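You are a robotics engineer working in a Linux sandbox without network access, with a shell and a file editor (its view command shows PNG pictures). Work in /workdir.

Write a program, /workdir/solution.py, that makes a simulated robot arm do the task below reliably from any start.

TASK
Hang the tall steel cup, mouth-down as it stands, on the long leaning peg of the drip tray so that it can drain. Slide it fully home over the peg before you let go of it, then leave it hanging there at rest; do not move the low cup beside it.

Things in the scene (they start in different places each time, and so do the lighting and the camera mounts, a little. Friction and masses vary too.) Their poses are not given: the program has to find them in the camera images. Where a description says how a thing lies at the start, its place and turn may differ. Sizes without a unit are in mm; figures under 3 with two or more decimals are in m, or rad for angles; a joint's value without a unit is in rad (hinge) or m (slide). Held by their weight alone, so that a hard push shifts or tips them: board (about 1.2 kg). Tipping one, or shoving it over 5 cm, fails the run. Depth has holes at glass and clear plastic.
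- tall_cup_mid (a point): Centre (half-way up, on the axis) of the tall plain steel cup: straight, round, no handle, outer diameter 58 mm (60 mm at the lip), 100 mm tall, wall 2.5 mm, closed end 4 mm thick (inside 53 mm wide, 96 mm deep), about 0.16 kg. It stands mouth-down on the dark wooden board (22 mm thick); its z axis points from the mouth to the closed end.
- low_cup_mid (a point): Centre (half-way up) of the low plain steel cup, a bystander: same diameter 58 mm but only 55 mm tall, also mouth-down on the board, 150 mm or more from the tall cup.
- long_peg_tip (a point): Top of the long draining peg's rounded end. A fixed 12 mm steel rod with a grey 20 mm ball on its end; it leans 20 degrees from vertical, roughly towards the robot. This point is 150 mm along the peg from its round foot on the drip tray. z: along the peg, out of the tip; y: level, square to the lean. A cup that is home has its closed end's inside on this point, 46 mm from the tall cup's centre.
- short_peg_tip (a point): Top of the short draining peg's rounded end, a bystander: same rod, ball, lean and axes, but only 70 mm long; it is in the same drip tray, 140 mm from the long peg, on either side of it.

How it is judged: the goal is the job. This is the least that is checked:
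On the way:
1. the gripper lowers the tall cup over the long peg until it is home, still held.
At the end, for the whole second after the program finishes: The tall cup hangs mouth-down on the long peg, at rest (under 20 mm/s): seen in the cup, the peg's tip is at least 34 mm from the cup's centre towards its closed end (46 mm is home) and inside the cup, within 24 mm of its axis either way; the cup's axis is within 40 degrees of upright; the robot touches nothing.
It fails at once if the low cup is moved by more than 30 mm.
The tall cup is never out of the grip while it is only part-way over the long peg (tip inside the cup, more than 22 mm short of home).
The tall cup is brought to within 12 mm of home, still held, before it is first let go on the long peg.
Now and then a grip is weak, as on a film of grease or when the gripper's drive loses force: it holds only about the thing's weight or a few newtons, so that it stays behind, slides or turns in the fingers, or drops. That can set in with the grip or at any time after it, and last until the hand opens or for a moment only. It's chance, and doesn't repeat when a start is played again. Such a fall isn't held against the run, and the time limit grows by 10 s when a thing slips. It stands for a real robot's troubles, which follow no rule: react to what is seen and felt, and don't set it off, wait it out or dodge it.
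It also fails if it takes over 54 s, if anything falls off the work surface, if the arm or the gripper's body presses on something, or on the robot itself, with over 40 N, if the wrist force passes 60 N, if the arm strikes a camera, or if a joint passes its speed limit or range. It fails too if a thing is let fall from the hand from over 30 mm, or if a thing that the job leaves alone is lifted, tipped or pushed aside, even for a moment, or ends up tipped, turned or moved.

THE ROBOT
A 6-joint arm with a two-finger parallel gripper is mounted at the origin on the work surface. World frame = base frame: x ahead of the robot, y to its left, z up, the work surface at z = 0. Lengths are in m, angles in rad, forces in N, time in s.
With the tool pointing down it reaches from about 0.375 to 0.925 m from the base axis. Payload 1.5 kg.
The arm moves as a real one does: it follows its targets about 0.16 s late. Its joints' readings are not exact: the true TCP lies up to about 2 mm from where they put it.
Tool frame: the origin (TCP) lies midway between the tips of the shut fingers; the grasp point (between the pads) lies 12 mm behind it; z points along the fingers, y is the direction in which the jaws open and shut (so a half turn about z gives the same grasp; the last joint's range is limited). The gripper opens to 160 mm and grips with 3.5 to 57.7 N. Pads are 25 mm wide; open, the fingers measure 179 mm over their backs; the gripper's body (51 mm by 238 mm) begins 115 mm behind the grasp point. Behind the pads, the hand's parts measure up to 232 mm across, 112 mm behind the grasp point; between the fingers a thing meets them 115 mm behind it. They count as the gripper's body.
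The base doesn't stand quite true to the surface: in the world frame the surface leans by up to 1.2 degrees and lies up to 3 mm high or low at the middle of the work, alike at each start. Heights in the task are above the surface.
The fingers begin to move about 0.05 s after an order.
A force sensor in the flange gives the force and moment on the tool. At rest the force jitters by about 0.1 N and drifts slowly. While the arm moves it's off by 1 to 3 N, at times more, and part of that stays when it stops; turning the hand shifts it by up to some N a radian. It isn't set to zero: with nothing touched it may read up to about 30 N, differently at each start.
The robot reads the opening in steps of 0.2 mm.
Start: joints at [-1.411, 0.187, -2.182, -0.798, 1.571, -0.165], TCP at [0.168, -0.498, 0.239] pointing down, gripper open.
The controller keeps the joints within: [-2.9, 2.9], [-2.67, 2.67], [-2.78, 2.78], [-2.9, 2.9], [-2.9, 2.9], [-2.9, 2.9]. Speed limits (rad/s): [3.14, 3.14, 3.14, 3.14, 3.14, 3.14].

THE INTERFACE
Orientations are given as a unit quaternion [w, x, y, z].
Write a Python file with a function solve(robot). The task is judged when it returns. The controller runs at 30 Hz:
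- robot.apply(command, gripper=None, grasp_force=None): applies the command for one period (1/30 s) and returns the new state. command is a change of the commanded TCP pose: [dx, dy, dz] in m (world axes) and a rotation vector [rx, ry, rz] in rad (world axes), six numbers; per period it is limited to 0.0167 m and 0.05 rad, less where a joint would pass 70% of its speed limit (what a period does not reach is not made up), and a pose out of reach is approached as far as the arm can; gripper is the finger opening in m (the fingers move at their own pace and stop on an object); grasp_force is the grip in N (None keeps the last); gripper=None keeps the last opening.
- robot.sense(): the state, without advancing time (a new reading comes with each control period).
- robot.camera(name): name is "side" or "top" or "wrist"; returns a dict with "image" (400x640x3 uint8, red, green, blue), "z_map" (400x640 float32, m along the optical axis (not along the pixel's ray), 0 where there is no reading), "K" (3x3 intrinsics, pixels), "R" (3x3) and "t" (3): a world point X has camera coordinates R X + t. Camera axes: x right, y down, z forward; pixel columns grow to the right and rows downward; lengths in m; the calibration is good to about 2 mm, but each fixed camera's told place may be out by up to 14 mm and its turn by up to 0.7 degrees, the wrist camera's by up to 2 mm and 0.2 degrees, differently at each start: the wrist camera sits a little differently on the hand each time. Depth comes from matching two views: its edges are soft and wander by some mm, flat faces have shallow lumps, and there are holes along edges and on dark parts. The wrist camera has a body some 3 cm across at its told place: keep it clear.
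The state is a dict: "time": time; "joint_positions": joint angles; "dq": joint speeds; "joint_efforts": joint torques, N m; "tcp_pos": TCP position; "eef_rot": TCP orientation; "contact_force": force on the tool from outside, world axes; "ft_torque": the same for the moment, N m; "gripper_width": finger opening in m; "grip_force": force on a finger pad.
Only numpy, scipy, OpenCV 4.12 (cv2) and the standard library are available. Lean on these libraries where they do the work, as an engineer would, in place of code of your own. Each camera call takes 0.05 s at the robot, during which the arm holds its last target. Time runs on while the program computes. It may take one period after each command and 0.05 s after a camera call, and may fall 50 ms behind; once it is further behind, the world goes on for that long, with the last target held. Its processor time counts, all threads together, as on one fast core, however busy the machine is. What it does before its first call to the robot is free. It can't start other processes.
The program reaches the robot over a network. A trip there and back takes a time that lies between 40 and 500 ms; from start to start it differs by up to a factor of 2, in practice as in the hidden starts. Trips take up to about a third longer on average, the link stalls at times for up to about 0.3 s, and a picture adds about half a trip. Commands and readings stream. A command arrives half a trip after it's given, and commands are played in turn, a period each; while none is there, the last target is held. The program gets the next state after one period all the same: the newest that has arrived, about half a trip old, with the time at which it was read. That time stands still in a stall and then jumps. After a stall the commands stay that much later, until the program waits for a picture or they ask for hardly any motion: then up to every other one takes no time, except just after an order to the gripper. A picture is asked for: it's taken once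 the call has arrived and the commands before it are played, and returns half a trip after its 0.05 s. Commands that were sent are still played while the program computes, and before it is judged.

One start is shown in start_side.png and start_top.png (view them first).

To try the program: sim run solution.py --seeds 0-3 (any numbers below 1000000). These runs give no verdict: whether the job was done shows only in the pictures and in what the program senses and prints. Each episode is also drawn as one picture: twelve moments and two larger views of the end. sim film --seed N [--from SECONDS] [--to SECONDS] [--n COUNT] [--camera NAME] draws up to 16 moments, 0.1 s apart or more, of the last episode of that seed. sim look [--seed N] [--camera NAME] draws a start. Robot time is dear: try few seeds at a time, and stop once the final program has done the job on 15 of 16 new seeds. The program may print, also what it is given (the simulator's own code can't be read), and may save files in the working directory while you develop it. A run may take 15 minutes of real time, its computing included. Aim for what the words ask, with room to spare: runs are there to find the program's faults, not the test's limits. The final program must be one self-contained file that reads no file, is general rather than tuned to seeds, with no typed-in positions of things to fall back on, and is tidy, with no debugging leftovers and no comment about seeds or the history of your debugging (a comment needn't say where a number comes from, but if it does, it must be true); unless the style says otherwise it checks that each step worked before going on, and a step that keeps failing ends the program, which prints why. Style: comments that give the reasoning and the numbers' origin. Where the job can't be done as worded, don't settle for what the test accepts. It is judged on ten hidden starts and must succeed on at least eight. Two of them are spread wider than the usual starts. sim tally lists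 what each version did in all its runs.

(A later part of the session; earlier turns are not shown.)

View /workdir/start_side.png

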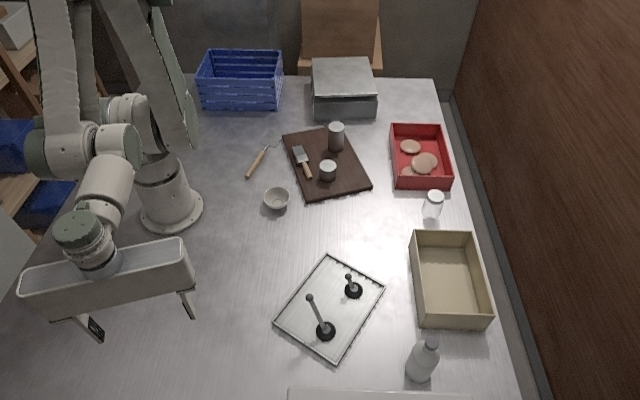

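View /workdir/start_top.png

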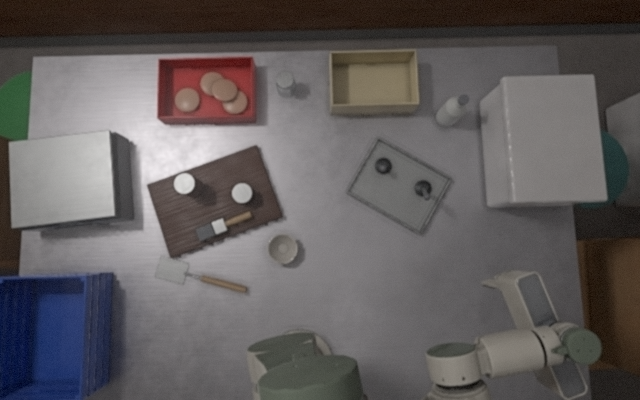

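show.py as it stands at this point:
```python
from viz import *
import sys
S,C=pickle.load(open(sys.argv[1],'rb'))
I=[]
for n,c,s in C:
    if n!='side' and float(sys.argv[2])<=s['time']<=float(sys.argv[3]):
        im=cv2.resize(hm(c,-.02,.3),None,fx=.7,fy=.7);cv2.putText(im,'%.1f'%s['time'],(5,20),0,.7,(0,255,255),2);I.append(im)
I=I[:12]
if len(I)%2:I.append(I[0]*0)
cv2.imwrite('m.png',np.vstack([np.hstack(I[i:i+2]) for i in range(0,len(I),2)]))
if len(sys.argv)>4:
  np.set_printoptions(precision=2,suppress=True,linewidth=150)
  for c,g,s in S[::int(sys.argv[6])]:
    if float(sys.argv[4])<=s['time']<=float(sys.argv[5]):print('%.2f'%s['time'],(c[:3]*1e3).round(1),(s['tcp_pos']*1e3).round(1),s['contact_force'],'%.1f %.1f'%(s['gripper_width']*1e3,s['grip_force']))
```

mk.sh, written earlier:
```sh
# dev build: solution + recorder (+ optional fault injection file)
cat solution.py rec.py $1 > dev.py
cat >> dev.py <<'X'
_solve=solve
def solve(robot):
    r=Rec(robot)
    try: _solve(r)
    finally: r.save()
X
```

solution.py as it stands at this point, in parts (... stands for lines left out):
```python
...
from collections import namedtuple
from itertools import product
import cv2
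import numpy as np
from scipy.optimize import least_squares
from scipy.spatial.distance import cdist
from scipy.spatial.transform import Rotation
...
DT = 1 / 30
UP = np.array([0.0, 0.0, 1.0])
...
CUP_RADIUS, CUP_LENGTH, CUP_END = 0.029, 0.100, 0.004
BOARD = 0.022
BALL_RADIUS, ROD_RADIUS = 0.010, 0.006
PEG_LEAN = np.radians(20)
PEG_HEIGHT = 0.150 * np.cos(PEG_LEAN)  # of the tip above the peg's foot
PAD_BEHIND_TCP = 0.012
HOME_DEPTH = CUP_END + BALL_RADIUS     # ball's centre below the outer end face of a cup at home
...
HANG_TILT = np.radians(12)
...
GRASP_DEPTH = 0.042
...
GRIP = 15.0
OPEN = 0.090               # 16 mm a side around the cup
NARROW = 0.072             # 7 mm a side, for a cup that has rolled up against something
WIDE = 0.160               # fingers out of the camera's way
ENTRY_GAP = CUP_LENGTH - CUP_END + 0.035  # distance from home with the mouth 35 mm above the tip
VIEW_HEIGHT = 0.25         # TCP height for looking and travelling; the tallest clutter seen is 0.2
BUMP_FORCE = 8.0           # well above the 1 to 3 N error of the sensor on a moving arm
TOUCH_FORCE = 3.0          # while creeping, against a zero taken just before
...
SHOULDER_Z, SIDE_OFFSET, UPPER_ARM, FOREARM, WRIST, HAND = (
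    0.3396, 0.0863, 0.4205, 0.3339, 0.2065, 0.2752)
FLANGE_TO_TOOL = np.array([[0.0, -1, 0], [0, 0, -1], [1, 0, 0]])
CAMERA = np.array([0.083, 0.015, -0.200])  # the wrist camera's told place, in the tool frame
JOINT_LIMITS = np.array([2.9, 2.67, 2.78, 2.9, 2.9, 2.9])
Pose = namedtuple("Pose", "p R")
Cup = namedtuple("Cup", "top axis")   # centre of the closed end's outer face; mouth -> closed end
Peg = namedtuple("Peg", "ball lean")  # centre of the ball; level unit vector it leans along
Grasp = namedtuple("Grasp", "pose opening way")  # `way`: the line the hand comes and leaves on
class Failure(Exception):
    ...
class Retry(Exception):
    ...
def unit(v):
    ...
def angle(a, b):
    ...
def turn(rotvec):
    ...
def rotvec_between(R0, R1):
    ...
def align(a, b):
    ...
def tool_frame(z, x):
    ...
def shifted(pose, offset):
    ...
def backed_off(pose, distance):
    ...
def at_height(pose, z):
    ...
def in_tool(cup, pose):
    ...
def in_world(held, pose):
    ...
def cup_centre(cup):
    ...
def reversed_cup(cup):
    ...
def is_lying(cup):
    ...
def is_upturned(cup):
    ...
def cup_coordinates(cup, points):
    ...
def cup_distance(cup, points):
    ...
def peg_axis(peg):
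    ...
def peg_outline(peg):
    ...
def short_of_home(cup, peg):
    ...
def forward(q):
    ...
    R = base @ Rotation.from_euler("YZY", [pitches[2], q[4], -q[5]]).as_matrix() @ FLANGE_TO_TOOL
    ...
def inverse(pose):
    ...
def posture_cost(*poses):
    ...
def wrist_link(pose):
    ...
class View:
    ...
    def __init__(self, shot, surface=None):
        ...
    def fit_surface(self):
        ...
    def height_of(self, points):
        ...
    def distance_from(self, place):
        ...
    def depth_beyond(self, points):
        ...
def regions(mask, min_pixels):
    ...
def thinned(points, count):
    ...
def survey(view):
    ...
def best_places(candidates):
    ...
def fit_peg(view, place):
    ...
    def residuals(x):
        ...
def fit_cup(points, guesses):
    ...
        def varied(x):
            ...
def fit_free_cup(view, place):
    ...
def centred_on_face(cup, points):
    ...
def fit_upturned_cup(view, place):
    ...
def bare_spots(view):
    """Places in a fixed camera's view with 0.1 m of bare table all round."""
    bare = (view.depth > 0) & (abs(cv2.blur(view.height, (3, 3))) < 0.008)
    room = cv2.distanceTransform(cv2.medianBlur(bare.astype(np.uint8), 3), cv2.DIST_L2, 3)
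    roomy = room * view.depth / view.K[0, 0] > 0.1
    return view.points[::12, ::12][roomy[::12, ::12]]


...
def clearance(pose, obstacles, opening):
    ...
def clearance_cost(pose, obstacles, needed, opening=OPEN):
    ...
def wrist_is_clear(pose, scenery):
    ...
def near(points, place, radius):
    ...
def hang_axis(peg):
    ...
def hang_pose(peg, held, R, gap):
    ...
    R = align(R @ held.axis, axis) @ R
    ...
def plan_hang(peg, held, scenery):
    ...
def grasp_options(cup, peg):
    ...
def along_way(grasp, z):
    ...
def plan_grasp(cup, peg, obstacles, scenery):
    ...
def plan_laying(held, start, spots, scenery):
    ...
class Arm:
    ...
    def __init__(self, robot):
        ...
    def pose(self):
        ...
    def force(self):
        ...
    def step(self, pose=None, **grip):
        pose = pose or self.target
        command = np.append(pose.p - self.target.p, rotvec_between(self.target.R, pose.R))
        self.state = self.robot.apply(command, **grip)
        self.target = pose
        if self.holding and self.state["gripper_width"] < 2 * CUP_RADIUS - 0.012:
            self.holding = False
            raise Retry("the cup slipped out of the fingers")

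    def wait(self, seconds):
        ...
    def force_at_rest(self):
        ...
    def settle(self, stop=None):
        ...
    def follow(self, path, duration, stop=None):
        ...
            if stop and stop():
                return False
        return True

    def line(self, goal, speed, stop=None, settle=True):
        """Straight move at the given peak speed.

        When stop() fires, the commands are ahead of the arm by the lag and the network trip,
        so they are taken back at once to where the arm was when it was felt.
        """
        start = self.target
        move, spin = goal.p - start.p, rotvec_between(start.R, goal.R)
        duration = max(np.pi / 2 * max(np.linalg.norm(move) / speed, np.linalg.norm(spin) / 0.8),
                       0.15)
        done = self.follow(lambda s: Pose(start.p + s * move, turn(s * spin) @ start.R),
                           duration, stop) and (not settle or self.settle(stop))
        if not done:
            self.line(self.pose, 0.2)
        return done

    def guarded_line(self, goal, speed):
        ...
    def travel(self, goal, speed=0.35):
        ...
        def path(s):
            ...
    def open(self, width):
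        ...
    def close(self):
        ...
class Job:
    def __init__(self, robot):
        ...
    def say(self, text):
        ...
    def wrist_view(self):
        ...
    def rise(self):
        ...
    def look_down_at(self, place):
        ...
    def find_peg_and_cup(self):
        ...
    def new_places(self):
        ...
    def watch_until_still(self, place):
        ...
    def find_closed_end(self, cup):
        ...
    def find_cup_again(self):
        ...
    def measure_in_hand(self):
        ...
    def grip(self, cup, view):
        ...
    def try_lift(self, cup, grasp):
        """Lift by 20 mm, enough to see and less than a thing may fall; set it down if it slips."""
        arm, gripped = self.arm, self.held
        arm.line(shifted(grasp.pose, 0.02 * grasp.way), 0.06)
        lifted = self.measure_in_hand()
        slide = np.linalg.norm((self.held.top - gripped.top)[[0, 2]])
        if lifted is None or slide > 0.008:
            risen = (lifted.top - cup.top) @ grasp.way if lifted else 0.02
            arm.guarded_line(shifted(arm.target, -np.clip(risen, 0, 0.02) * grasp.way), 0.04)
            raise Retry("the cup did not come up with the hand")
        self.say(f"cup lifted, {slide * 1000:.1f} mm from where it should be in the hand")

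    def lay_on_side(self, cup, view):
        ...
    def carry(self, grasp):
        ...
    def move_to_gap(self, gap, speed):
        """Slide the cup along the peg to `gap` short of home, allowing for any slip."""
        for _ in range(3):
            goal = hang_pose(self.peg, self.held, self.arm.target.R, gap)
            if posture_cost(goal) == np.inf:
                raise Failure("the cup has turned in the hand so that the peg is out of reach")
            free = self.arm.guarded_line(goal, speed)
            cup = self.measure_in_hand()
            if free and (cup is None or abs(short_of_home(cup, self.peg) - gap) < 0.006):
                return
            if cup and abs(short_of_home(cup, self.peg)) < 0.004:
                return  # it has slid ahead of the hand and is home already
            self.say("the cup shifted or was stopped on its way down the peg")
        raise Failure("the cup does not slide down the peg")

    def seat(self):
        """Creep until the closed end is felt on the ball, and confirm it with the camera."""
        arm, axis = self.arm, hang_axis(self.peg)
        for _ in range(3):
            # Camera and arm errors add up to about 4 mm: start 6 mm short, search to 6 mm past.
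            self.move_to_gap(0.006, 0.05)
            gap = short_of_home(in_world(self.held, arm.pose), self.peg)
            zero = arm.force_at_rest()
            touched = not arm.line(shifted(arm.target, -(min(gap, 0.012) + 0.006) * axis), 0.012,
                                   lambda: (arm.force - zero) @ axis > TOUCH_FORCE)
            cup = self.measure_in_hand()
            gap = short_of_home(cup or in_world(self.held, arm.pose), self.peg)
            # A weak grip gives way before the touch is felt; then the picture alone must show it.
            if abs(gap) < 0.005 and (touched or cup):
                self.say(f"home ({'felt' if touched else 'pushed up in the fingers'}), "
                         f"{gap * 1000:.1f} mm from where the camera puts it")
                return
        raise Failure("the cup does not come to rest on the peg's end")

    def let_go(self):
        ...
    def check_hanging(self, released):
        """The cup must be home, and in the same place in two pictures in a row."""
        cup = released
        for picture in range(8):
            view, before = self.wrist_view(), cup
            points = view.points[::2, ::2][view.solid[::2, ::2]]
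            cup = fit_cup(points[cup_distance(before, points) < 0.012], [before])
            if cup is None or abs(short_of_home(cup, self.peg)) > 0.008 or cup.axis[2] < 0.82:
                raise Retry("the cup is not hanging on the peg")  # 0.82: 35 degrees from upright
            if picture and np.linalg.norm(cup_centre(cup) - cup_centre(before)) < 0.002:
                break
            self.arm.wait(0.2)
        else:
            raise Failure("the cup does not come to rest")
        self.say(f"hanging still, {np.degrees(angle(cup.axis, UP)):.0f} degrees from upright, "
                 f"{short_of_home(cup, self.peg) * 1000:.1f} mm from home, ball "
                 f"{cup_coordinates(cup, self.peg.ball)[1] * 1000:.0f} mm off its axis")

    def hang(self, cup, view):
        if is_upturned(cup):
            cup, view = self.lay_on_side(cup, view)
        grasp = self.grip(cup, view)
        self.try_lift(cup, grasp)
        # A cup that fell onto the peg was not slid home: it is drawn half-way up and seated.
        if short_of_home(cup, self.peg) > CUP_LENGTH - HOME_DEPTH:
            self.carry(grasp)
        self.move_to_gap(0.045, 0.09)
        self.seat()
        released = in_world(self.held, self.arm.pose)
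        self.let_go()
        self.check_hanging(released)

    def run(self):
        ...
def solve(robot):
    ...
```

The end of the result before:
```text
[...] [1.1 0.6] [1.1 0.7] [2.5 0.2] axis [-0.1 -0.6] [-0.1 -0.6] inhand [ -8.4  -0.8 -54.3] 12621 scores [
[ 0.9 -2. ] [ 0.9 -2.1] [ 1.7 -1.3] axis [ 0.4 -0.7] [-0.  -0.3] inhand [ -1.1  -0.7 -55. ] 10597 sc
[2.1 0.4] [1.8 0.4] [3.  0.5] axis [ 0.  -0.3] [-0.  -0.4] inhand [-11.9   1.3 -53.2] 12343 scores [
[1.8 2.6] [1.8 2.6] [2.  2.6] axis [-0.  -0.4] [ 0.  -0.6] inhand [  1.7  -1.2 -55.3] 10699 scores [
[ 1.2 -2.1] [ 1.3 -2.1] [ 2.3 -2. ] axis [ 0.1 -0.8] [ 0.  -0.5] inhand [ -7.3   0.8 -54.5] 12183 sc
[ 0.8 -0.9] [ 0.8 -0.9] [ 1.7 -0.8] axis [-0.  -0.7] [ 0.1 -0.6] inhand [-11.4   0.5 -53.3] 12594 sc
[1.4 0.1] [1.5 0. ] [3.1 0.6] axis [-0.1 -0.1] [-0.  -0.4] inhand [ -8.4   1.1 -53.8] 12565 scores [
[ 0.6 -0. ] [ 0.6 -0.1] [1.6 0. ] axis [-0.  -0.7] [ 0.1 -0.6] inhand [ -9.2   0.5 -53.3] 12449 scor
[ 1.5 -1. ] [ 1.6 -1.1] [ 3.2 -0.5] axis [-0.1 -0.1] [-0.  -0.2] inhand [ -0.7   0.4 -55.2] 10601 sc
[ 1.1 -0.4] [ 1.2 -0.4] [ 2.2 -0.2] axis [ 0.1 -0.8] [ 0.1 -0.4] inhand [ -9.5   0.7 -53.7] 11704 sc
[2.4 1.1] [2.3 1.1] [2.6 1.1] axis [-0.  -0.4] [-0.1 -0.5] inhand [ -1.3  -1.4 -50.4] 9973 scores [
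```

```bash
cd /workdir; python3 show.py d/r214778273.pkl 10 12 9.8 14 3; python3 - <<'E'
exec(open('ed.py').read())
rep("with 0.1 m of bare table all round","with 0.075 m of bare table all round, not too near the base")
rep("roomy = room * view.depth / view.K[0, 0] > 0.1\n    return view.points[::12, ::12][roomy[::12, ::12]]","roomy = (room * view.depth / view.K[0, 0] > 0.075) & (view.distance_from((0, 0)) > 0.4)\n    return view.points[::10, ::10][roomy[::10, ::10]]")
rep('''        slide = np.linalg.norm((self.held.top - gripped.top)[[0, 2]])
        if lifted is None or slide > 0.008:''','''        # Heights repeat to about 1 mm between pictures, so 3 mm is a slide.  Opening the hand
        # and gripping afresh is cheap here; a drop from carrying height is not.
        slide = (cup_centre(gripped) - cup_centre(self.held)) @ (grasp.way @ grasp.pose.R)
        if lifted is None or slide > 0.003 or angle(self.held.axis, gripped.axis) > np.radians(8):''')
rep('''f"cup lifted, {slide * 1000:.1f} mm from where it should be in the hand"''','''f"cup lifted; it slid {slide * 1000:.1f} mm"''')
save()
E
sh mk.sh i1.py; cp dev.py drop_test.py; sim run drop_test.py --seeds 0-3
```

```text
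9.89 [0. 0. 0.] [515.4 175.9  70.8] [ 1.92  5.13 -1.1 ] 89.7 0.0
9.99 [0. 0. 0.] [515.2 175.8  70.5] [ 1.39  5.11 -1.42] 75.8 0.0
10.08 [0. 0. 0.] [515.2 175.7  70.4] [ 2.13  6.86 -1.46] 58.1 2.4
10.18 [0. 0. 0.] [515.2 175.7  70.4] [1.19 4.78 0.1 ] 57.7 15.0
10.29 [-0.  -0.   0.2] [515.1 175.8  70.3] [ 2.24  4.96 -1.13] 56.5 15.6
10.39 [-0.  -0.   1.2] [515.1 175.8  70.2] [ 1.51  5.21 -0.67] 56.5 15.0
10.48 [-0.  -0.   1.9] [515.1 175.8  70.2] [ 2.17  5.34 -1.02] 56.5 15.0
10.59 [-0.  -0.   1.9] [513.6 175.5  71.1] [ 1.86  5.12 -4.14] 56.5 15.0
10.69 [-0.  -0.   1.2] [513.8 175.6  76.1] [ 1.97  4.7  -4.14] 56.5 15.0
10.78 [-0.  -0.   0.2] [513.8 175.6  81.6] [ 1.88  5.91 -3.99] 56.5 15.0
10.89 [0. 0. 0.] [514.7 175.8  87.4] [ 1.95  5.47 -3.45] 56.5 15.0
10.99 [0. 0. 0.] [515.2 175.7  89.9] [ 2.24  5.11 -3.5 ] 56.5 15.0
11.09 [0. 0. 0.] [514.7 175.6  89.8] [ 1.81  5.06 -3.88] 56.5 15.0
11.34 [-0.  -0.   0.9] [514.7 175.6  89.7] [ 1.81  5.09 -4.13] 56.5 15.0
11.45 [-0.  -0.   2.7] [514.7 175.6  89.7] [ 2.19  5.09 -4.06] 56.5 15.0
11.55 [-0.  -0.   4.3] [514.  175.4  90.9] [ 2.12  5.12 -4.45] 56.5 15.0
11.65 [-0.  -0.   5.5] [513.7 175.4  96.6] [ 1.8   4.69 -4.89] 56.5 15.0
11.75 [-0.  -0.   6.3] [514.2 175.4 107.8] [ 2.05  5.23 -4.39] 56.5 15.0
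11.85 [-0.  -0.   6.6] [514.3 175.3 122.6] [ 1.45  4.93 -3.57] 56.5 15.0
11.94 [-0.  -0.   6.3] [514.4 175.2 138.8] [ 2.16  4.69 -3.83] 56.5 15.0
12.04 [-0.  -0.   5.5] [514.6 175.1 158. ] [ 2.51  5.14 -3.84] 56.5 15.0
12.14 [-0.  -0.   4.3] [514.7 175.1 177.4] [ 1.99  5.71 -3.96] 56.5 15.0
12.25 [-0.  -0.   2.7] [514.8 175.  196.8] [ 1.84  5.49 -3.23] 56.5 15.0
12.35 [-0.  -0.   0.9] [515.  174.9 211.3] [ 2.45  4.92 -3.3 ] 56.5 15.0
12.45 [ 0.3 -0.5  0. ] [514.7 174.8 221.4] [ 1.86  5.17 -2.71] 56.5 15.0
12.54 [ 0.8 -1.5  0. ] [514.9 174.8 226.9] [ 1.67  5.41 -2.47] 56.5 15.0
12.65 [ 1.3 -2.4  0. ] [514.8 173.9 227.4] [ 1.76  6.05 -3.14] 56.5 15.0
12.74 [ 1.7 -3.4  0. ] [515.8 171.2 227.3] [ 1.11  5.52 -2.81] 56.5 15.0
12.85 [ 2.1 -4.3  0. ] [519.  165.1 227.1] [ 1.86  6.16 -3.55] 56.5 15.0
12.95 [ 2.3 -5.2  0. ] [524.  156.6 227.4] [ 1.91  5.96 -2.58] 56.5 15.0
13.05 [ 2.5 -6.1  0. ] [529.8 145.1 227.5] [ 1.41  5.89 -3.01] 56.5 15.0
13.15 [ 2.5 -6.9  0. ] [536.5 131.  227.6] [ 1.75  5.81 -2.73] 56.5 15.0
13.24 [ 2.4 -7.7  0. ] [543.  115.6 227.6] [ 3.05  5.32 -3.23] 56.5 15.0
13.35 [ 2.2 -8.3  0. ] [551.   94.8 227.5] [ 2.95  4.53 -3.41] 56.5 15.0
13.45 [ 1.8 -8.8  0. ] [558.2  73.2 227.5] [ 2.09  3.31 -2.75] 56.5 15.0
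13.55 [ 1.4 -9.2  0. ] [565.   49.4 227.5] [ 2.58  4.21 -2.61] 56.5 15.0
13.64 [ 1.  -9.4  0. ] [570.6  26.1 227.4] [ 3.08  3.46 -3.62] 56.5 15.0
13.74 [ 0.5 -9.4  0. ] [575.7  -0.7 227.4] [ 3.57  2.45 -2.36] 56.5 15.0
13.84 [ 0.1 -9.3  0. ] [579.5 -28.4 227.4] [ 3.13  2.38 -3.89] 56.5 15.0
13.95 [-0.4 -9.   0. ] [582.1 -58.9 227.3] [ 2.26  2.37 -2.87] 56.5 15.0
seed 0: ran (40.1 s, 0.19 s of it while the program computed)
  peaks (forces smoothed over 0.04 s; joint_speed as a share of its limit): {'wrist_N': 8.19, 'joint_speed': 0.38}
  printed:
     10.9 s  cup lifted; it slid -0.5 mm
    INJECT 13.6417 [ 0.54083573 -0.03965818  0.22445741]
     14.1 s  the cup slipped out of the fingers
     25.6 s  cup lifted; it slid 0.1 mm
     36.5 s  home (felt), -3.5 mm from where the camera puts it
     38.7 s  hanging still, 9 degrees from upright, -4.4 mm from home, ball 1 mm off its axis
    LOG /workdir/d/r214966955.pkl
seed 1: stopped at 54.00 s: out of time (54.0 s, 0.23 s of it while the program computed)
  peaks (forces smoothed over 0.04 s; joint_speed as a share of its limit): {'wrist_N': 9.78, 'joint_speed': 0.46}
  printed:
     11.8 s  cup lifted; it slid -0.3 mm
    INJECT 14.3417 [ 0.58000848 -0.03058414  0.22231322]
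     14.8 s  the cup slipped out of the fingers
     17.5 s  the cup stands mouth-up: laying it on its side
     41.7 s  cup lifted; it slid 1.0 mm
     52.0 s  home (felt), -1.4 mm from where the camera puts it
    LOG /workdir/d/r214981471.pkl
seed 2: ran (43.31 s, 0.2 s of it while the program computed)
  peaks (forces smoothed over 0.04 s; joint_speed as a share of its limit): {'wrist_N': 9.46, 'joint_speed': 0.36}
  printed:
     11.2 s  cup lifted; it slid 2.7 mm
    INJECT 13.125 [ 0.5163473  -0.0343414   0.22369793]
     13.6 s  the cup slipped out of the fingers
     28.9 s  cup lifted; it slid -0.2 mm
     39.7 s  home (felt), -3.3 mm from where the camera puts it
     42.0 s  hanging still, 8 degrees from upright, -3.9 mm from home, ball 1 mm off its axis
    LOG /workdir/d/r214975181.pkl
seed 3: ran (42.61 s, 0.28 s of it while the program computed)
  peaks (forces smoothed over 0.04 s; joint_speed as a share of its limit): {'wrist_N': 5.43, 'joint_speed': 0.33}
  printed:
     10.7 s  cup lifted; it slid -0.1 mm
    INJECT 13.2583 [ 0.60066526 -0.03113766  0.22541965]
     13.8 s  the cup slipped out of the fingers
     27.6 s  cup lifted; it slid -0.6 mm
     38.9 s  home (felt), -4.7 mm from where the camera puts it
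     41.2 s  hanging still, 8 degrees from upright, -5.8 mm from home, ball 1 mm off its axis
    LOG /workdir/d/r214968097.pkl
seed 0 drawn, picture: /workdir/pics/film_27_0.png
seed 1 drawn, picture: /workdir/pics/film_27_1.png
seed 2 drawn, picture: /workdir/pics/film_27_2.png
seed 3 drawn, picture: /workdir/pics/film_27_3.png
4 run
```

```bash
cd /workdir; python3 show.py d/r214968097.pkl 20 45; sim film --seed 1 --from 17 --to 53.9 --n 16
```

View /workdir/m.png

```text
picture: /workdir/pics/part_0_1.png
```

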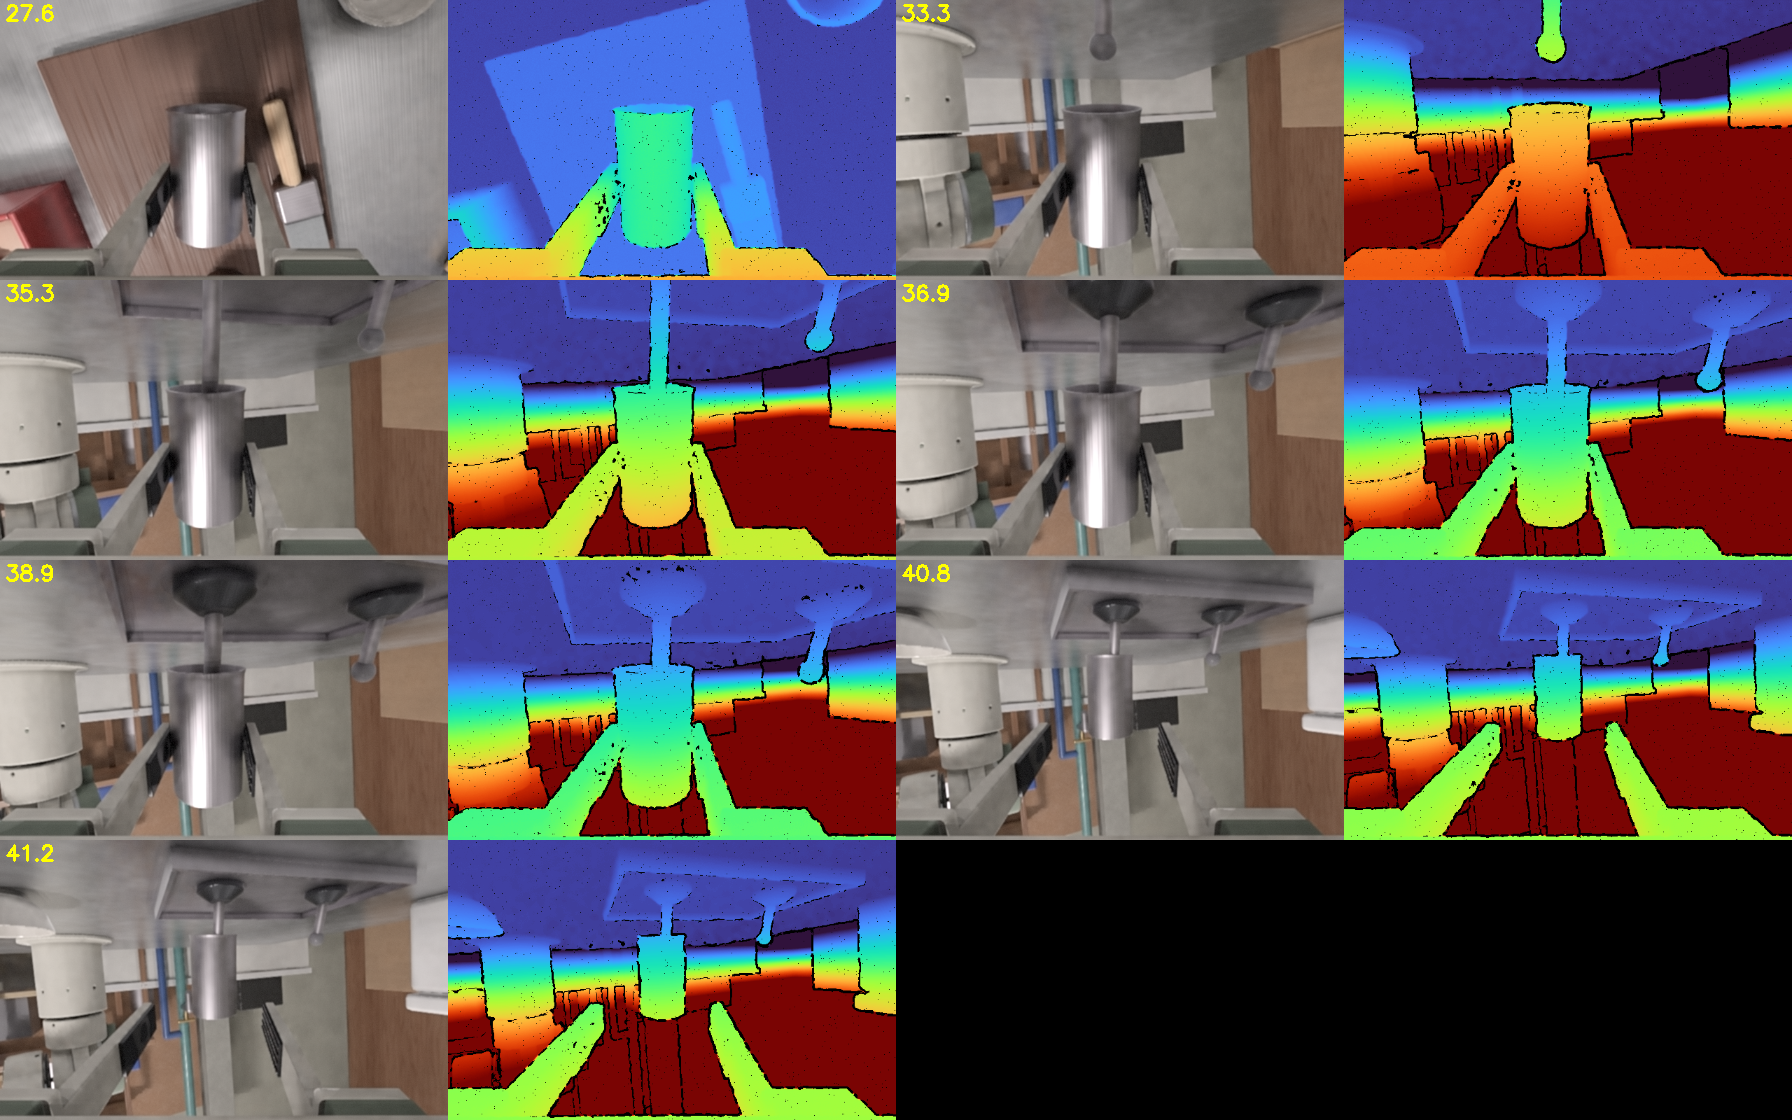

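View /workdir/pics/part_0_1.png

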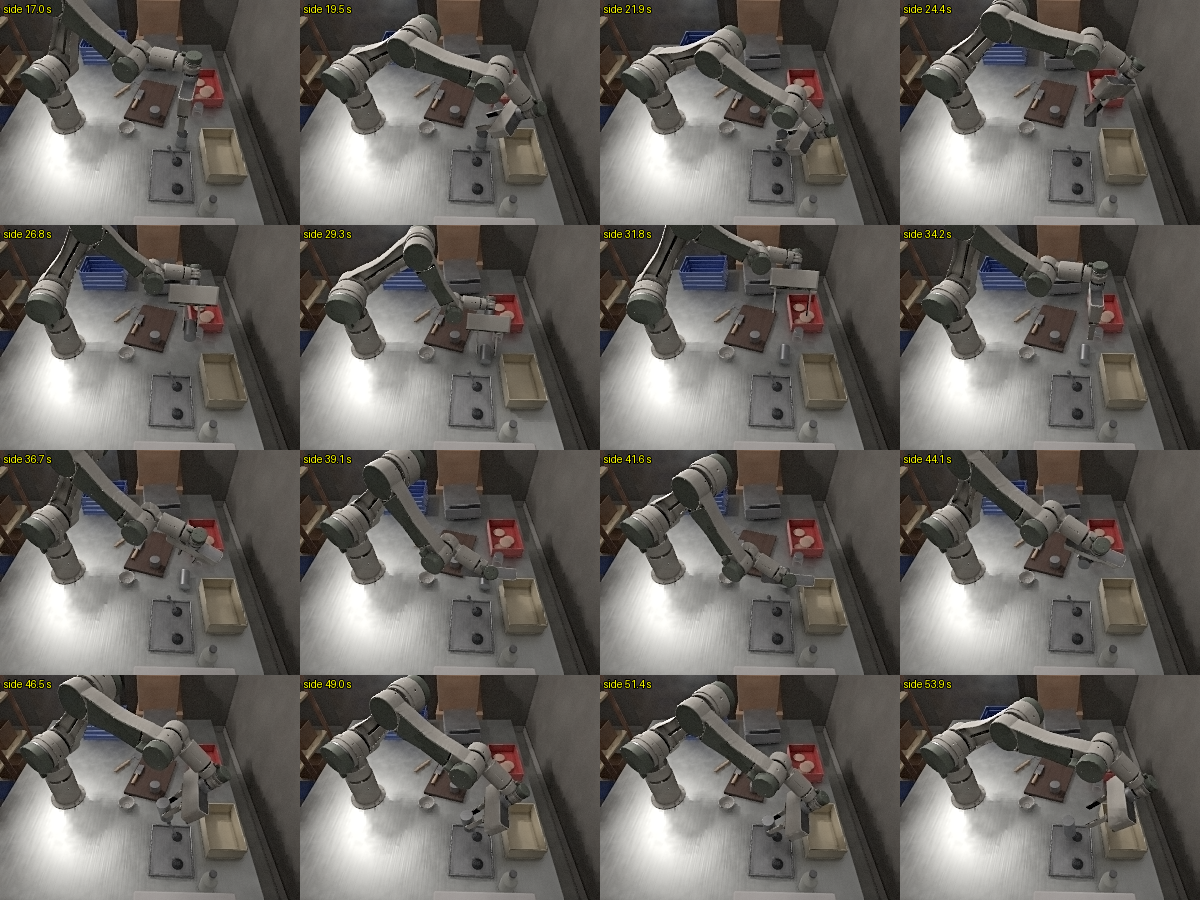

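```bash
cd /workdir; python3 - <<'E'
exec(open('ed.py').read())
between("        # Heights repeat to about","        slide = (cup_centre",'''        # Heights repeat to 1 mm between pictures, so 2 mm is a slide.  Gripping afresh is cheap
        # here; a drop from carrying height is not.  As time runs short, more is put up with.
        allowed = 0.002 if arm.state["time"] < 25 else 0.008
''')
rep("slide > 0.003 or angle","slide > allowed or angle")
rep('''        done = self.follow(lambda s: Pose(start.p + s * move, turn(s * spin) @ start.R),
                           duration, stop) and (not settle or self.settle(stop))
''','''        try:
            done = self.follow(lambda s: Pose(start.p + s * move, turn(s * spin) @ start.R),
                               duration, stop) and (not settle or self.settle(stop))
        except Retry:
            self.line(self.pose, 0.2, settle=False)
            raise
''')
rep('''        When stop() fires, the commands are ahead of the arm by the lag and the network trip,
        so they are taken back at once to where the arm was when it was felt.''','''        When stop() fires or the cup is lost, the commands are ahead of the arm by the lag and
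        the network trip, so they are taken back at once to where the arm was at that moment.''')
between("            # Camera and arm errors add up","        raise Failure(\"the cup does not come to rest on",'''            # The camera has put home up to 2 mm too low and, with the end face out of its sight,
            # up to 6 mm too high: start 6 mm short and search to 9 mm past.
            self.move_to_gap(0.006, 0.06)
            before = self.held
            gap = short_of_home(in_world(before, arm.pose), self.peg)
            zero = arm.force_at_rest()
            touched = not arm.line(shifted(arm.target, -(min(gap, 0.012) + 0.009) * axis), 0.011,
                                   lambda: (arm.force - zero) @ axis > TOUCH_FORCE)
            self.measure_in_hand()
            # A weak grip gives way before the touch is felt: the peg pushes the cup up instead.
            pushed = (self.held.top - before.top) @ before.axis > 0.002
            gap = short_of_home(in_world(self.held, arm.pose), self.peg)
            if gap < 0.005 and (touched or pushed):
                self.say(f"home ({'felt' if touched else 'pushed up in the fingers'}), "
                         f"{gap * 1000:.1f} mm from where the camera puts it")
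                return
''')
rep("if cup is None or abs(short_of_home(cup, self.peg)) > 0.008 or cup.axis","if cup is None or short_of_home(cup, self.peg) > 0.008 or cup.axis")
rep("if cup and abs(short_of_home(cup, self.peg)) < 0.004:","if cup and short_of_home(cup, self.peg) < 0.004:")
rep('''        self.move_to_gap(0.045, 0.09)
''','''        # Stop to look where the fingertips are level with a seated cup's top: had the cup slid
        # out, the shut fingers would run into it beyond that point.
        reach = cup_coordinates(self.held, np.zeros(3))[0]
        self.move_to_gap(max(reach - 0.003, 0.03), 0.09)
''')
rep("self.state[\"gripper_width\"] < 2 * CUP_RADIUS - 0.012","self.state[\"gripper_width\"] < 2 * CUP_RADIUS - 0.008")
save()
E
cat > inj.py <<'E'
# development only: fakes a lost grip by easing the jaws once; the case is picked per start
_apply=Rec.apply
def apply(s,c,gripper=None,grasp_force=None):
    st=s.r.sense();t=st['time']
    if not hasattr(s,'t0') and st['grip_force']>10: s.t0=t;s.n=0;s.top=0
    if hasattr(s,'t0'):
      s.top=max(s.top,st['tcp_pos'][2])
      if s.n<=N and (s.n or WHEN(t-s.t0,st['tcp_pos'],s.top)):
        s.n+=1
        if s.n==1:print('INJECT',t,st['tcp_pos']);s.w=st['gripper_width']
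        gripper=s.w+W if s.n<=N else 0.0
    return _apply(s,c,gripper,grasp_force)
Rec.apply=apply
E
t(){ cp inj.py i1.py; echo "N=$1;W=$2;WHEN=lambda t,p,top: $3" >> i1.py; sh mk.sh i1.py; cp dev.py drop_test.py; echo "== $3"; sim run drop_test.py --seeds $4 | grep -v -e drawn -e printed; }
t 25 .003 "t>.3" 11
t 6 .006 "p[2]>.10" 12
t 6 .006 "top>.2 and p[2]<.185" 13
t 2 .001 "p[2]>.2 and p[1]<0" 14
t 6 .006 "top>.2 and p[2]<.135" 15
```

```text
== t>.3
seed 11: ran (34.33 s, 0.11 s of it while the program computed)
  peaks (forces smoothed over 0.04 s; joint_speed as a share of its limit): {'wrist_N': 11.3, 'joint_speed': 0.22}
    INJECT 9.125 [ 0.55987931 -0.00344136  0.06606059]
     11.3 s  the cup did not come up with the hand
     22.3 s  cup lifted; it slid -1.1 mm
     30.6 s  home (felt), 0.8 mm from where the camera puts it
     33.0 s  hanging still, 8 degrees from upright, 0.1 mm from home, ball 2 mm off its axis
    LOG /workdir/d/r215093437.pkl
1 run
== p[2]>.10
seed 12: ran (34.32 s, 0.13 s of it while the program computed)
  peaks (forces smoothed over 0.04 s; joint_speed as a share of its limit): {'wrist_N': 21.69, 'joint_speed': 0.32}
     10.8 s  cup lifted; it slid -0.6 mm
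    INJECT 11.1833 [0.5038302  0.07306126 0.10029901]
     11.9 s  the cup slipped out of the fingers
     20.6 s  cup lifted; it slid -0.8 mm
     30.6 s  home (felt), 0.7 mm from where the camera puts it
     33.0 s  hanging still, 6 degrees from upright, 0.3 mm from home, ball 1 mm off its axis
    LOG /workdir/d/r215129240.pkl
1 run
== top>.2 and p[2]<.185
seed 13: ran (39.75 s, 0.09 s of it while the program computed)
  peaks (forces smoothed over 0.04 s; joint_speed as a share of its limit): {'wrist_N': 17.17, 'joint_speed': 0.49}
     12.2 s  cup lifted; it slid -1.2 mm
    INJECT 18.1917 [ 0.56231026 -0.14828584  0.17309939]
     19.0 s  the cup slipped out of the fingers
     29.8 s  cup lifted; it slid 0.7 mm
     35.5 s  home (felt), 1.1 mm from where the camera puts it
     38.4 s  hanging still, 6 degrees from upright, 0.4 mm from home, ball 1 mm off its axis
    LOG /workdir/d/r215171862.pkl
1 run
== p[2]>.2 and p[1]<0
seed 14: ran (24.02 s, 0.07 s of it while the program computed)
  peaks (forces smoothed over 0.04 s; joint_speed as a share of its limit): {'wrist_N': 13.48, 'joint_speed': 0.21}
     11.1 s  cup lifted; it slid 1.4 mm
    INJECT 13.6417 [ 0.5901386  -0.00560486  0.22744991]
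     20.2 s  home (felt), 0.2 mm from where the camera puts it
     22.6 s  hanging still, 7 degrees from upright, 0.1 mm from home, ball 1 mm off its axis
    LOG /workdir/d/r215199068.pkl
1 run
== top>.2 and p[2]<.135
seed 15: ran (26.86 s, 0.09 s of it while the program computed)
  peaks (forces smoothed over 0.04 s; joint_speed as a share of its limit): {'wrist_N': 28.04, 'joint_speed': 0.44}
     11.4 s  cup lifted; it slid -0.0 mm
    INJECT 18.625 [ 0.48536741 -0.18703166  0.13434567]
     19.9 s  the cup shifted or was stopped on its way down the peg
     22.9 s  home (felt), 0.2 mm from where the camera puts it
     25.5 s  hanging still, 7 degrees from upright, 0.7 mm from home, ball 1 mm off its axis
    LOG /workdir/d/r215226327.pkl
1 run
```

```bash
cd /workdir; cat > t7.py <<'E'
from solution import *
rng=np.random.default_rng(0);e=np.zeros((0,3));bad=0;mx=np.zeros(6);low=1
for i in range(250):
    c=np.array([rng.uniform(.38,.75),rng.uniform(-.05,.45),.122]);b=np.array([rng.uniform(.34,.7),rng.uniform(-.48,-.05),.136])
    a=np.pi+rng.uniform(-1,1);peg=Peg(b,np.array([np.cos(a),np.sin(a),0]));cup=Cup(c,UP)
    try:
        g=plan_grasp(cup,peg,e,e);h=in_tool(cup,g.pose);k,R=plan_hang(peg,h,e);assert k<np.inf
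        en=hang_pose(peg,h,R,ENTRY_GAP);mx=np.maximum(mx,abs(inverse(hang_pose(peg,h,R,0))))
        for p in (c,b):
            o=unit(p*[1,1,0]);assert posture_cost(Pose(np.clip(np.hypot(*p[:2]),.42,.82)*o+.25*UP,tool_frame(-UP,o)))<np.inf
    except Exception as x: bad+=1;print(c.round(2),b.round(2),round(a,2),repr(x))
print(bad,mx)
E
python3 t7.py; python3 -m pyflakes solution.py 2>/dev/null; awk 'length>100{print FILENAME": "FNR}' solution.py; wc -l solution.py; sed -n '/^class Arm/,$p' solution.py
```

```text
0 [1.15603276 1.0372777  2.57947121 1.61463439 1.80638099 0.66905149]
solution.py: 423
1028 solution.py
class Arm:
    """Streams smooth moves, keeps count of the commanded pose and watches the grip."""

    def __init__(self, robot):
        self.robot = robot
        self.state = robot.sense()
        self.target = self.pose
        self.holding = False

    @property
    def pose(self):
        R = Rotation.from_quat(self.state["eef_rot"], scalar_first=True).as_matrix()
        return Pose(np.array(self.state["tcp_pos"]), R)

    @property
    def force(self):
        return np.array(self.state["contact_force"])

    def step(self, pose=None, **grip):
        pose = pose or self.target
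        command = np.append(pose.p - self.target.p, rotvec_between(self.target.R, pose.R))
        self.state = self.robot.apply(command, **grip)
        self.target = pose
        if self.holding and self.state["gripper_width"] < 2 * CUP_RADIUS - 0.008:
            self.holding = False
            raise Retry("the cup slipped out of the fingers")

    def wait(self, seconds):
        for _ in range(round(seconds / DT)):
            self.step()

    def force_at_rest(self):
        readings = []
        for _ in range(5):
            self.step()
            readings.append(self.force)
        return np.mean(readings, axis=0)

    def settle(self, stop=None):
        """Wait for the readings to catch up: lag, a long trip and a stall come to about 1.2 s."""
        for tick in range(75):
            self.step()
            if stop and stop():
                return False
            pose = self.pose
            arrived = (np.linalg.norm(pose.p - self.target.p) < 0.002
                       and np.linalg.norm(rotvec_between(pose.R, self.target.R)) < 0.01)
            if np.abs(self.state["dq"]).max() < 0.02 and (arrived or tick * DT > 1.2):
                break
        return True

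    def follow(self, path, duration, stop=None):
        """Run along path(0..1) with a cosine speed profile; False if stop() cut it short."""
        ticks = int(np.ceil(duration / DT))
        for share in 0.5 - 0.5 * np.cos(np.pi * np.arange(1, ticks + 1) / ticks):
            self.step(path(share))
            if stop and stop():
                return False
        return True

    def line(self, goal, speed, stop=None, settle=True):
        """Straight move at the given peak speed.

        When stop() fires or the cup is lost, the commands are ahead of the arm by the lag and
        the network trip, so they are taken back at once to where the arm was at that moment.
        """
        start = self.target
        move, spin = goal.p - start.p, rotvec_between(start.R, goal.R)
        duration = max(np.pi / 2 * max(np.linalg.norm(move) / speed, np.linalg.norm(spin) / 0.8),
                       0.15)
        try:
            done = self.follow(lambda s: Pose(start.p + s * move, turn(s * spin) @ start.R),
                               duration, stop) and (not settle or self.settle(stop))
        except Retry:
            self.line(self.pose, 0.2, settle=False)
            raise
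        if not done:
            self.line(self.pose, 0.2)
        return done

    def guarded_line(self, goal, speed):
        zero = self.force_at_rest()
        return self.line(goal, speed, lambda: np.linalg.norm(self.force - zero) > BUMP_FORCE)

    def travel(self, goal, speed=0.35):
        """Long move.  Blending joints keeps them in range; the height is blended on its own."""
        start = self.target
        q0, q1 = inverse(start), inverse(goal)
        if q0 is None or q1 is None:
            raise Failure("a place to go to is out of reach")

        def path(s):
            return at_height(forward(q0 + s * (q1 - q0)), (1 - s) * start.p[2] + s * goal.p[2])

        # Peaks of 1.2 rad/s for the hand and 1.5 rad/s for a joint stay under the controller's
        # limits (1.5 and 2.2 rad/s), beyond which it would drop part of a command.
        samples = [path(s) for s in np.linspace(0, 1, 9)]
        pace = max(max(np.linalg.norm(b.p - a.p) / speed,
                       np.linalg.norm(rotvec_between(a.R, b.R)) / 1.2)
                   for a, b in zip(samples, samples[1:])) * 8
        self.follow(path, max(np.pi / 2 * max(pace, abs(q1 - q0).max() / 1.5), 0.4))
        self.settle()
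        self.target = self.pose  # at rest in free air: clears any error in the count
        if np.linalg.norm(self.target.p - goal.p) > 0.02:
            raise Failure("the arm did not get to where it was sent")

    def open(self, width):
        self.holding = False
        for _ in range(75):
            self.step(gripper=width)
            if abs(self.state["gripper_width"] - width) < 0.004:
                return
        raise Failure("the gripper does not open")

    def close(self):
        """Shut until the width has stopped changing in fresh readings; return that width."""
        widths, start = {}, self.state["gripper_width"]
        for _ in range(90):
            self.step(gripper=0.0, grasp_force=GRIP)
            widths[self.state["time"]] = self.state["gripper_width"]
            recent = list(widths.values())[-6:]
            if len(recent) == 6 and recent[-1] < start - 0.006 and np.ptp(recent) < 0.0005:
                break
        return self.state["gripper_width"]


# ------------------------------------------------------------------------------------- the job

class Job:
    def __init__(self, robot):
        self.robot = robot
        self.arm = Arm(robot)
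        self.park = self.arm.pose  # from here the arm hides nothing from the top camera
        self.empty = {}            # fixed camera -> its first view, with the tall cup taken out
        self.error = {}            # fixed camera -> what to add to its x, y
        self.surface = None        # the table's plane in the wrist camera
        self.scenery = None        # points of everything that stands on the table
        self.peg = None
        self.held = None           # the cup, in the tool frame

    def say(self, text):
        print(f"{self.arm.state['time']:5.1f} s  {text}")

    def wrist_view(self):
        view = View(self.robot.camera("wrist"), self.surface)
        self.arm.step()
        return view

    def rise(self):
        if self.arm.target.p[2] < VIEW_HEIGHT - 0.03:
            self.arm.line(at_height(self.arm.target, VIEW_HEIGHT), 0.25, settle=False)

    def look_down_at(self, place):
        """Picture from above, with the place between the wide-open fingers."""
        outward = unit(np.append(place[:2], 0))
        radius = np.clip(np.hypot(*place[:2]), 0.42, 0.82)  # well inside the arm's reach
        self.arm.step(gripper=WIDE)
        self.rise()
        self.arm.travel(Pose(radius * outward + VIEW_HEIGHT * UP, tool_frame(-UP, outward)))
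        return self.wrist_view()

    # ---- finding things

    def find_peg_and_cup(self):
        cups, pegs = {}, {}
        for name in ("top", "side"):
            self.empty[name] = View(self.robot.camera(name))
            cups[name], pegs[name] = survey(self.empty[name])
        for place in best_places(pegs["top"] + pegs["side"]):
            view = self.look_down_at(place)
            self.peg = fit_peg(view, place) or fit_peg(self.wrist_view(), place)
            if self.peg:
                self.surface = view.surface
                break
        else:
            raise Failure("the long peg was not found")
        for place in best_places(cups["top"] + cups["side"]):
            view = self.look_down_at(place)
            cup = fit_free_cup(view, place)
            if cup and not is_lying(cup):
                break
        else:
            raise Failure("the tall cup was not found")

        # The cup is seen by all the cameras, which ties the fixed ones to the wrist camera.
        for name, first in self.empty.items():
            errors = [cup.top[:2] - candidate[1:3] for candidate in cups[name]]
            self.error[name] = min((e for e in errors if np.linalg.norm(e) < 0.05),
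                                   key=np.linalg.norm, default=np.zeros(2))
            first.height[first.distance_from(cup.top[:2] - self.error[name]) < 0.05] = BOARD
        top = self.empty["top"]
        standing = top.solid & (top.height > 0.035) & (top.height < VIEW_HEIGHT - 0.03)
        scenery = np.column_stack([top.points[standing][:, :2] + self.error["top"],
                                   top.height[standing]])[::3]
        self.scenery = scenery[np.hypot(*(scenery - self.peg.ball)[:, :2].T) > 0.04]
        return cup, view

    def new_places(self):
        """Where the fixed cameras show something below the hand that was not there at first."""
        found = []
        for name, first in self.empty.items():
            view = View(self.robot.camera(name), first.surface)
            reach = view.distance_from((0, 0))
            new = (view.solid & (first.depth > 0) & (reach > 0.2) & (reach < 1.0)
                   & (view.height < PEG_HEIGHT + 0.03)
                   & (view.height > np.maximum(first.height, 0) + 0.02))
            for region in regions(new, 80):  # a cup's end alone covers about 250 pixels
                centre = np.median(view.points[region][:, :2], axis=0) + self.error[name]
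                found.append((-region.sum(), *centre, np.percentile(view.height[region], 90)))
        return best_places(found)[:2]

    def watch_until_still(self, place):
        """The cup near a place once two pictures agree, as a dropped one may be rolling."""
        view = self.look_down_at(place)
        cup = fit_free_cup(view, place) or fit_upturned_cup(view, place)
        for _ in range(8):
            if cup is None:
                break
            before = cup_centre(cup)
            self.arm.wait(0.2)
            place = np.append(before[:2], place[2])
            view = self.wrist_view()
            cup = fit_free_cup(view, place) or fit_upturned_cup(view, place)
            if cup and np.linalg.norm(cup_centre(cup) - before) < 0.002:
                return cup, view
        return None, view

    def find_closed_end(self, cup):
        """Look at one end of a lying cup from a slant: depth stops at it or passes into it."""
        options, now = [], inverse(self.arm.target)
        obstacles = np.vstack([self.scenery, peg_outline(self.peg)])
        for end, (camera_side, slant) in product((cup, reversed_cup(cup)), ((1, 25), (-1, 45))):
            outward = unit(end.axis * [1, 1, 0])
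            z = -np.cos(np.radians(slant)) * UP - np.sin(np.radians(slant)) * outward
            pose = Pose(end.top + (0.20 - end.top[2]) / z[2] * z,
                        tool_frame(z, camera_side * outward))
            cost = posture_cost(pose) + clearance_cost(pose, obstacles, 0.02, WIDE)
            if cost < np.inf and wrist_is_clear(pose, self.scenery):
                sight = np.linspace(end.top, pose.p + pose.R @ CAMERA, 40)
                hidden = cdist(sight, obstacles).min() < 0.012
                options.append((cost + 2 * hidden + 0.5 * abs(inverse(pose) - now).max(),
                                end, pose))
        for _, end, pose in sorted(options, key=lambda option: option[0])[:3]:
            self.arm.travel(pose)
            grid = np.mgrid[-3:4, -3:4].reshape(2, -1).T * 0.004  # well inside the 53 mm mouth
            beyond = self.wrist_view().depth_beyond(end.top + grid @ align(UP, end.axis)[:, :2].T)
            if np.mean(abs(beyond) < 0.007) > 0.5:
                return end
            if np.mean(beyond > 0.007) > 0.5:
                return reversed_cup(end)
        raise Failure("neither end of the fallen cup can be seen")

    def find_cup_again(self):
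        """Ask the fixed cameras; if the arm hides the cup, look under the hand, then park it."""
        under_hand = np.append(self.arm.target.p[:2], BOARD + CUP_LENGTH)
        if np.hypot(*(under_hand - self.peg.ball)[:2]) < 0.08:
            under_hand = np.append(self.peg.ball[:2], PEG_HEIGHT)
        self.rise()
        self.arm.wait(0.4)
        for search in range(3):
            if search == 2:
                self.arm.travel(self.park)
            for place in self.new_places() or [under_hand]:
                cup, view = self.watch_until_still(place)
                if cup:
                    return (self.find_closed_end(cup) if is_lying(cup) else cup), view
        raise Failure("the cup is not to be found")

    def measure_in_hand(self):
        """Refit the cup between the fingers; returns it in the world, or None if not made out."""
        view, pose = self.wrist_view(), self.arm.pose
        local = (view.points[::2, ::2][view.solid[::2, ::2]] - pose.p) @ pose.R
        local = local[abs(local[:, 1]) < CUP_RADIUS - 0.004]  # leaves out the fingers
        # The cup can only have slid along itself or turned about the jaw axis.
        pad = np.array([0, 0, -PAD_BEHIND_TCP])
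        guesses = [Cup(self.held.top - slide * self.held.axis, self.held.axis)
                   for slide in (0, 0.025)]
        guesses += [Cup(pad + turn([0, a, 0]) @ (self.held.top - pad),
                        turn([0, a, 0]) @ self.held.axis) for a in (-0.5, 0.5)]
        for guess in guesses:
            points = local[cup_distance(guess, local) < 0.012]
            points = points[view.height_of(pose.p + points @ pose.R.T) > 0.045]
            held = fit_cup(points, [guess])
            if held:
                self.held = held
                return in_world(held, pose)
        return None

    # ---- handling the cup

    def grip(self, cup, view):
        """Close on the cup; the width between the pads tells whether it is there."""
        around = view.points[::3, ::3][(view.solid & (view.height < 0.2))[::3, ::3]]
        around = np.vstack([thinned(near(around, cup_centre(cup), 0.13), 3000),
                            peg_outline(self.peg)])
        around = around[cup_distance(cup, around) > 0.005]
        grasp = plan_grasp(cup, self.peg, np.vstack([around, self.scenery]), self.scenery)
        arm = self.arm
        arm.step(gripper=grasp.opening)
        arm.travel(along_way(grasp, max(PEG_HEIGHT + 0.04, cup.top[2] + 0.04)))
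        arm.open(grasp.opening)
        if not arm.guarded_line(grasp.pose, 0.13):
            raise Retry("the hand met something on the way to the cup")
        width = arm.close()
        if abs(width - 2 * CUP_RADIUS) > 0.005:
            raise Retry(f"the fingers closed to {width * 1000:.0f} mm, which is not the cup")
        arm.holding = True
        self.held = in_tool(cup, arm.pose)
        return grasp

    def try_lift(self, cup, grasp):
        """Lift by 20 mm, enough to see and less than a thing may fall; set it down if it slips."""
        arm, gripped = self.arm, self.held
        arm.line(shifted(grasp.pose, 0.02 * grasp.way), 0.06)
        lifted = self.measure_in_hand()
        # Heights repeat to 1 mm between pictures, so 2 mm is a slide.  Gripping afresh is cheap
        # here; a drop from carrying height is not.  As time runs short, more is put up with.
        allowed = 0.002 if arm.state["time"] < 25 else 0.008
        slide = (cup_centre(gripped) - cup_centre(self.held)) @ (grasp.way @ grasp.pose.R)
        if lifted is None or slide > allowed or angle(self.held.axis, gripped.axis) > np.radians(8):
            risen = (lifted.top - cup.top) @ grasp.way if lifted else 0.02
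            arm.guarded_line(shifted(arm.target, -np.clip(risen, 0, 0.02) * grasp.way), 0.04)
            raise Retry("the cup did not come up with the hand")
        self.say(f"cup lifted; it slid {slide * 1000:.1f} mm")

    def lay_on_side(self, cup, view):
        """No one grasp can turn a mouth-up cup right over, so it is first laid down."""
        self.say("the cup stands mouth-up: laying it on its side")
        arm = self.arm
        grasp = self.grip(cup, view)
        spots = bare_spots(self.empty["top"])
        spots[:, :2] += self.error["top"]
        spots[:, 2] -= view.height_of(spots)
        pose = plan_laying(self.held, grasp.pose, spots, self.scenery)
        arm.line(along_way(grasp, VIEW_HEIGHT - 0.03), 0.25, settle=False)
        arm.travel(at_height(pose, VIEW_HEIGHT - 0.03))
        arm.guarded_line(pose, 0.15)
        laid = in_world(self.held, arm.pose)
        self.let_go()
        cup, view = self.watch_until_still(np.append(cup_centre(laid)[:2], 2 * CUP_RADIUS))
        if cup is None or not is_lying(cup) or abs(cup.axis @ laid.axis) < 0.7:
            raise Retry("the cup did not stay as it was laid")
        return (cup if cup.axis @ laid.axis > 0 else reversed_cup(cup)), view

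    def carry(self, grasp):
        """Up the way the hand came, clear of the low cup, then across to above the peg."""
        cost, R = plan_hang(self.peg, self.held, self.scenery)
        if cost == np.inf:
            raise Failure("the peg cannot be reached with this grasp")
        entry = hang_pose(self.peg, self.held, R, ENTRY_GAP)
        self.arm.line(along_way(grasp, entry.p[2]), 0.2, settle=False)
        self.arm.travel(entry, 0.3)
        cup = self.measure_in_hand()
        if cup and cup_coordinates(cup, self.peg.ball)[1] > 0.006:
            self.say("the cup has moved in the fingers: lining it up again")
            self.move_to_gap(ENTRY_GAP - 0.015, 0.08)

    def move_to_gap(self, gap, speed):
        """Slide the cup along the peg to `gap` short of home, allowing for any slip."""
        for _ in range(3):
            goal = hang_pose(self.peg, self.held, self.arm.target.R, gap)
            if posture_cost(goal) == np.inf:
                raise Failure("the cup has turned in the hand so that the peg is out of reach")
            free = self.arm.guarded_line(goal, speed)
            cup = self.measure_in_hand()
            if free and (cup is None or abs(short_of_home(cup, self.peg) - gap) < 0.006):
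                return
            if cup and short_of_home(cup, self.peg) < 0.004:
                return  # it has slid ahead of the hand and is home already
            self.say("the cup shifted or was stopped on its way down the peg")
        raise Failure("the cup does not slide down the peg")

    def seat(self):
        """Creep until the closed end is felt on the ball, and confirm it with the camera."""
        arm, axis = self.arm, hang_axis(self.peg)
        for _ in range(3):
            # The camera has put home up to 2 mm too low and, with the end face out of its sight,
            # up to 6 mm too high: start 6 mm short and search to 9 mm past.
            self.move_to_gap(0.006, 0.06)
            before = self.held
            gap = short_of_home(in_world(before, arm.pose), self.peg)
            zero = arm.force_at_rest()
            touched = not arm.line(shifted(arm.target, -(min(gap, 0.012) + 0.009) * axis), 0.011,
                                   lambda: (arm.force - zero) @ axis > TOUCH_FORCE)
            self.measure_in_hand()
            # A weak grip gives way before the touch is felt: the peg pushes the cup up instead.
            pushed = (self.held.top - before.top) @ before.axis > 0.002
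            gap = short_of_home(in_world(self.held, arm.pose), self.peg)
            if gap < 0.005 and (touched or pushed):
                self.say(f"home ({'felt' if touched else 'pushed up in the fingers'}), "
                         f"{gap * 1000:.1f} mm from where the camera puts it")
                return
        raise Failure("the cup does not come to rest on the peg's end")

    def let_go(self):
        self.arm.open(OPEN)
        self.arm.line(backed_off(self.arm.target, 0.12), 0.2)

    def check_hanging(self, released):
        """The cup must be home, and in the same place in two pictures in a row."""
        cup = released
        for picture in range(8):
            view, before = self.wrist_view(), cup
            points = view.points[::2, ::2][view.solid[::2, ::2]]
            cup = fit_cup(points[cup_distance(before, points) < 0.012], [before])
            if cup is None or short_of_home(cup, self.peg) > 0.008 or cup.axis[2] < 0.82:
                raise Retry("the cup is not hanging on the peg")  # 0.82: 35 degrees from upright
            if picture and np.linalg.norm(cup_centre(cup) - cup_centre(before)) < 0.002:
                break
            self.arm.wait(0.2)
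        else:
            raise Failure("the cup does not come to rest")
        self.say(f"hanging still, {np.degrees(angle(cup.axis, UP)):.0f} degrees from upright, "
                 f"{short_of_home(cup, self.peg) * 1000:.1f} mm from home, ball "
                 f"{cup_coordinates(cup, self.peg.ball)[1] * 1000:.0f} mm off its axis")

    def hang(self, cup, view):
        if is_upturned(cup):
            cup, view = self.lay_on_side(cup, view)
        grasp = self.grip(cup, view)
        self.try_lift(cup, grasp)
        # A cup that fell onto the peg was not slid home: it is drawn half-way up and seated.
        if short_of_home(cup, self.peg) > CUP_LENGTH - HOME_DEPTH:
            self.carry(grasp)
        # Stop to look where the fingertips are level with a seated cup's top: had the cup slid
        # out, the shut fingers would run into it beyond that point.
        reach = cup_coordinates(self.held, np.zeros(3))[0]
        self.move_to_gap(max(reach - 0.003, 0.03), 0.09)
        self.seat()
        released = in_world(self.held, self.arm.pose)
        self.let_go()
        self.check_hanging(released)

    def run(self):
        cup, view = self.find_peg_and_cup()
        for tries_left in (3, 2, 1, 0):
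            try:
                return self.hang(cup, view)
            except Retry as trouble:
                self.say(str(trouble))
            if self.arm.target.p[2] < VIEW_HEIGHT - 0.03 or self.arm.holding:
                self.let_go()
            if tries_left:
                cup, view = self.find_cup_again()
        raise Failure("four tries did not get the cup onto the peg")


def solve(robot):
    job = Job(robot)
    try:
        job.run()
    except Failure as reason:
        job.say(f"giving up: {reason}")
```

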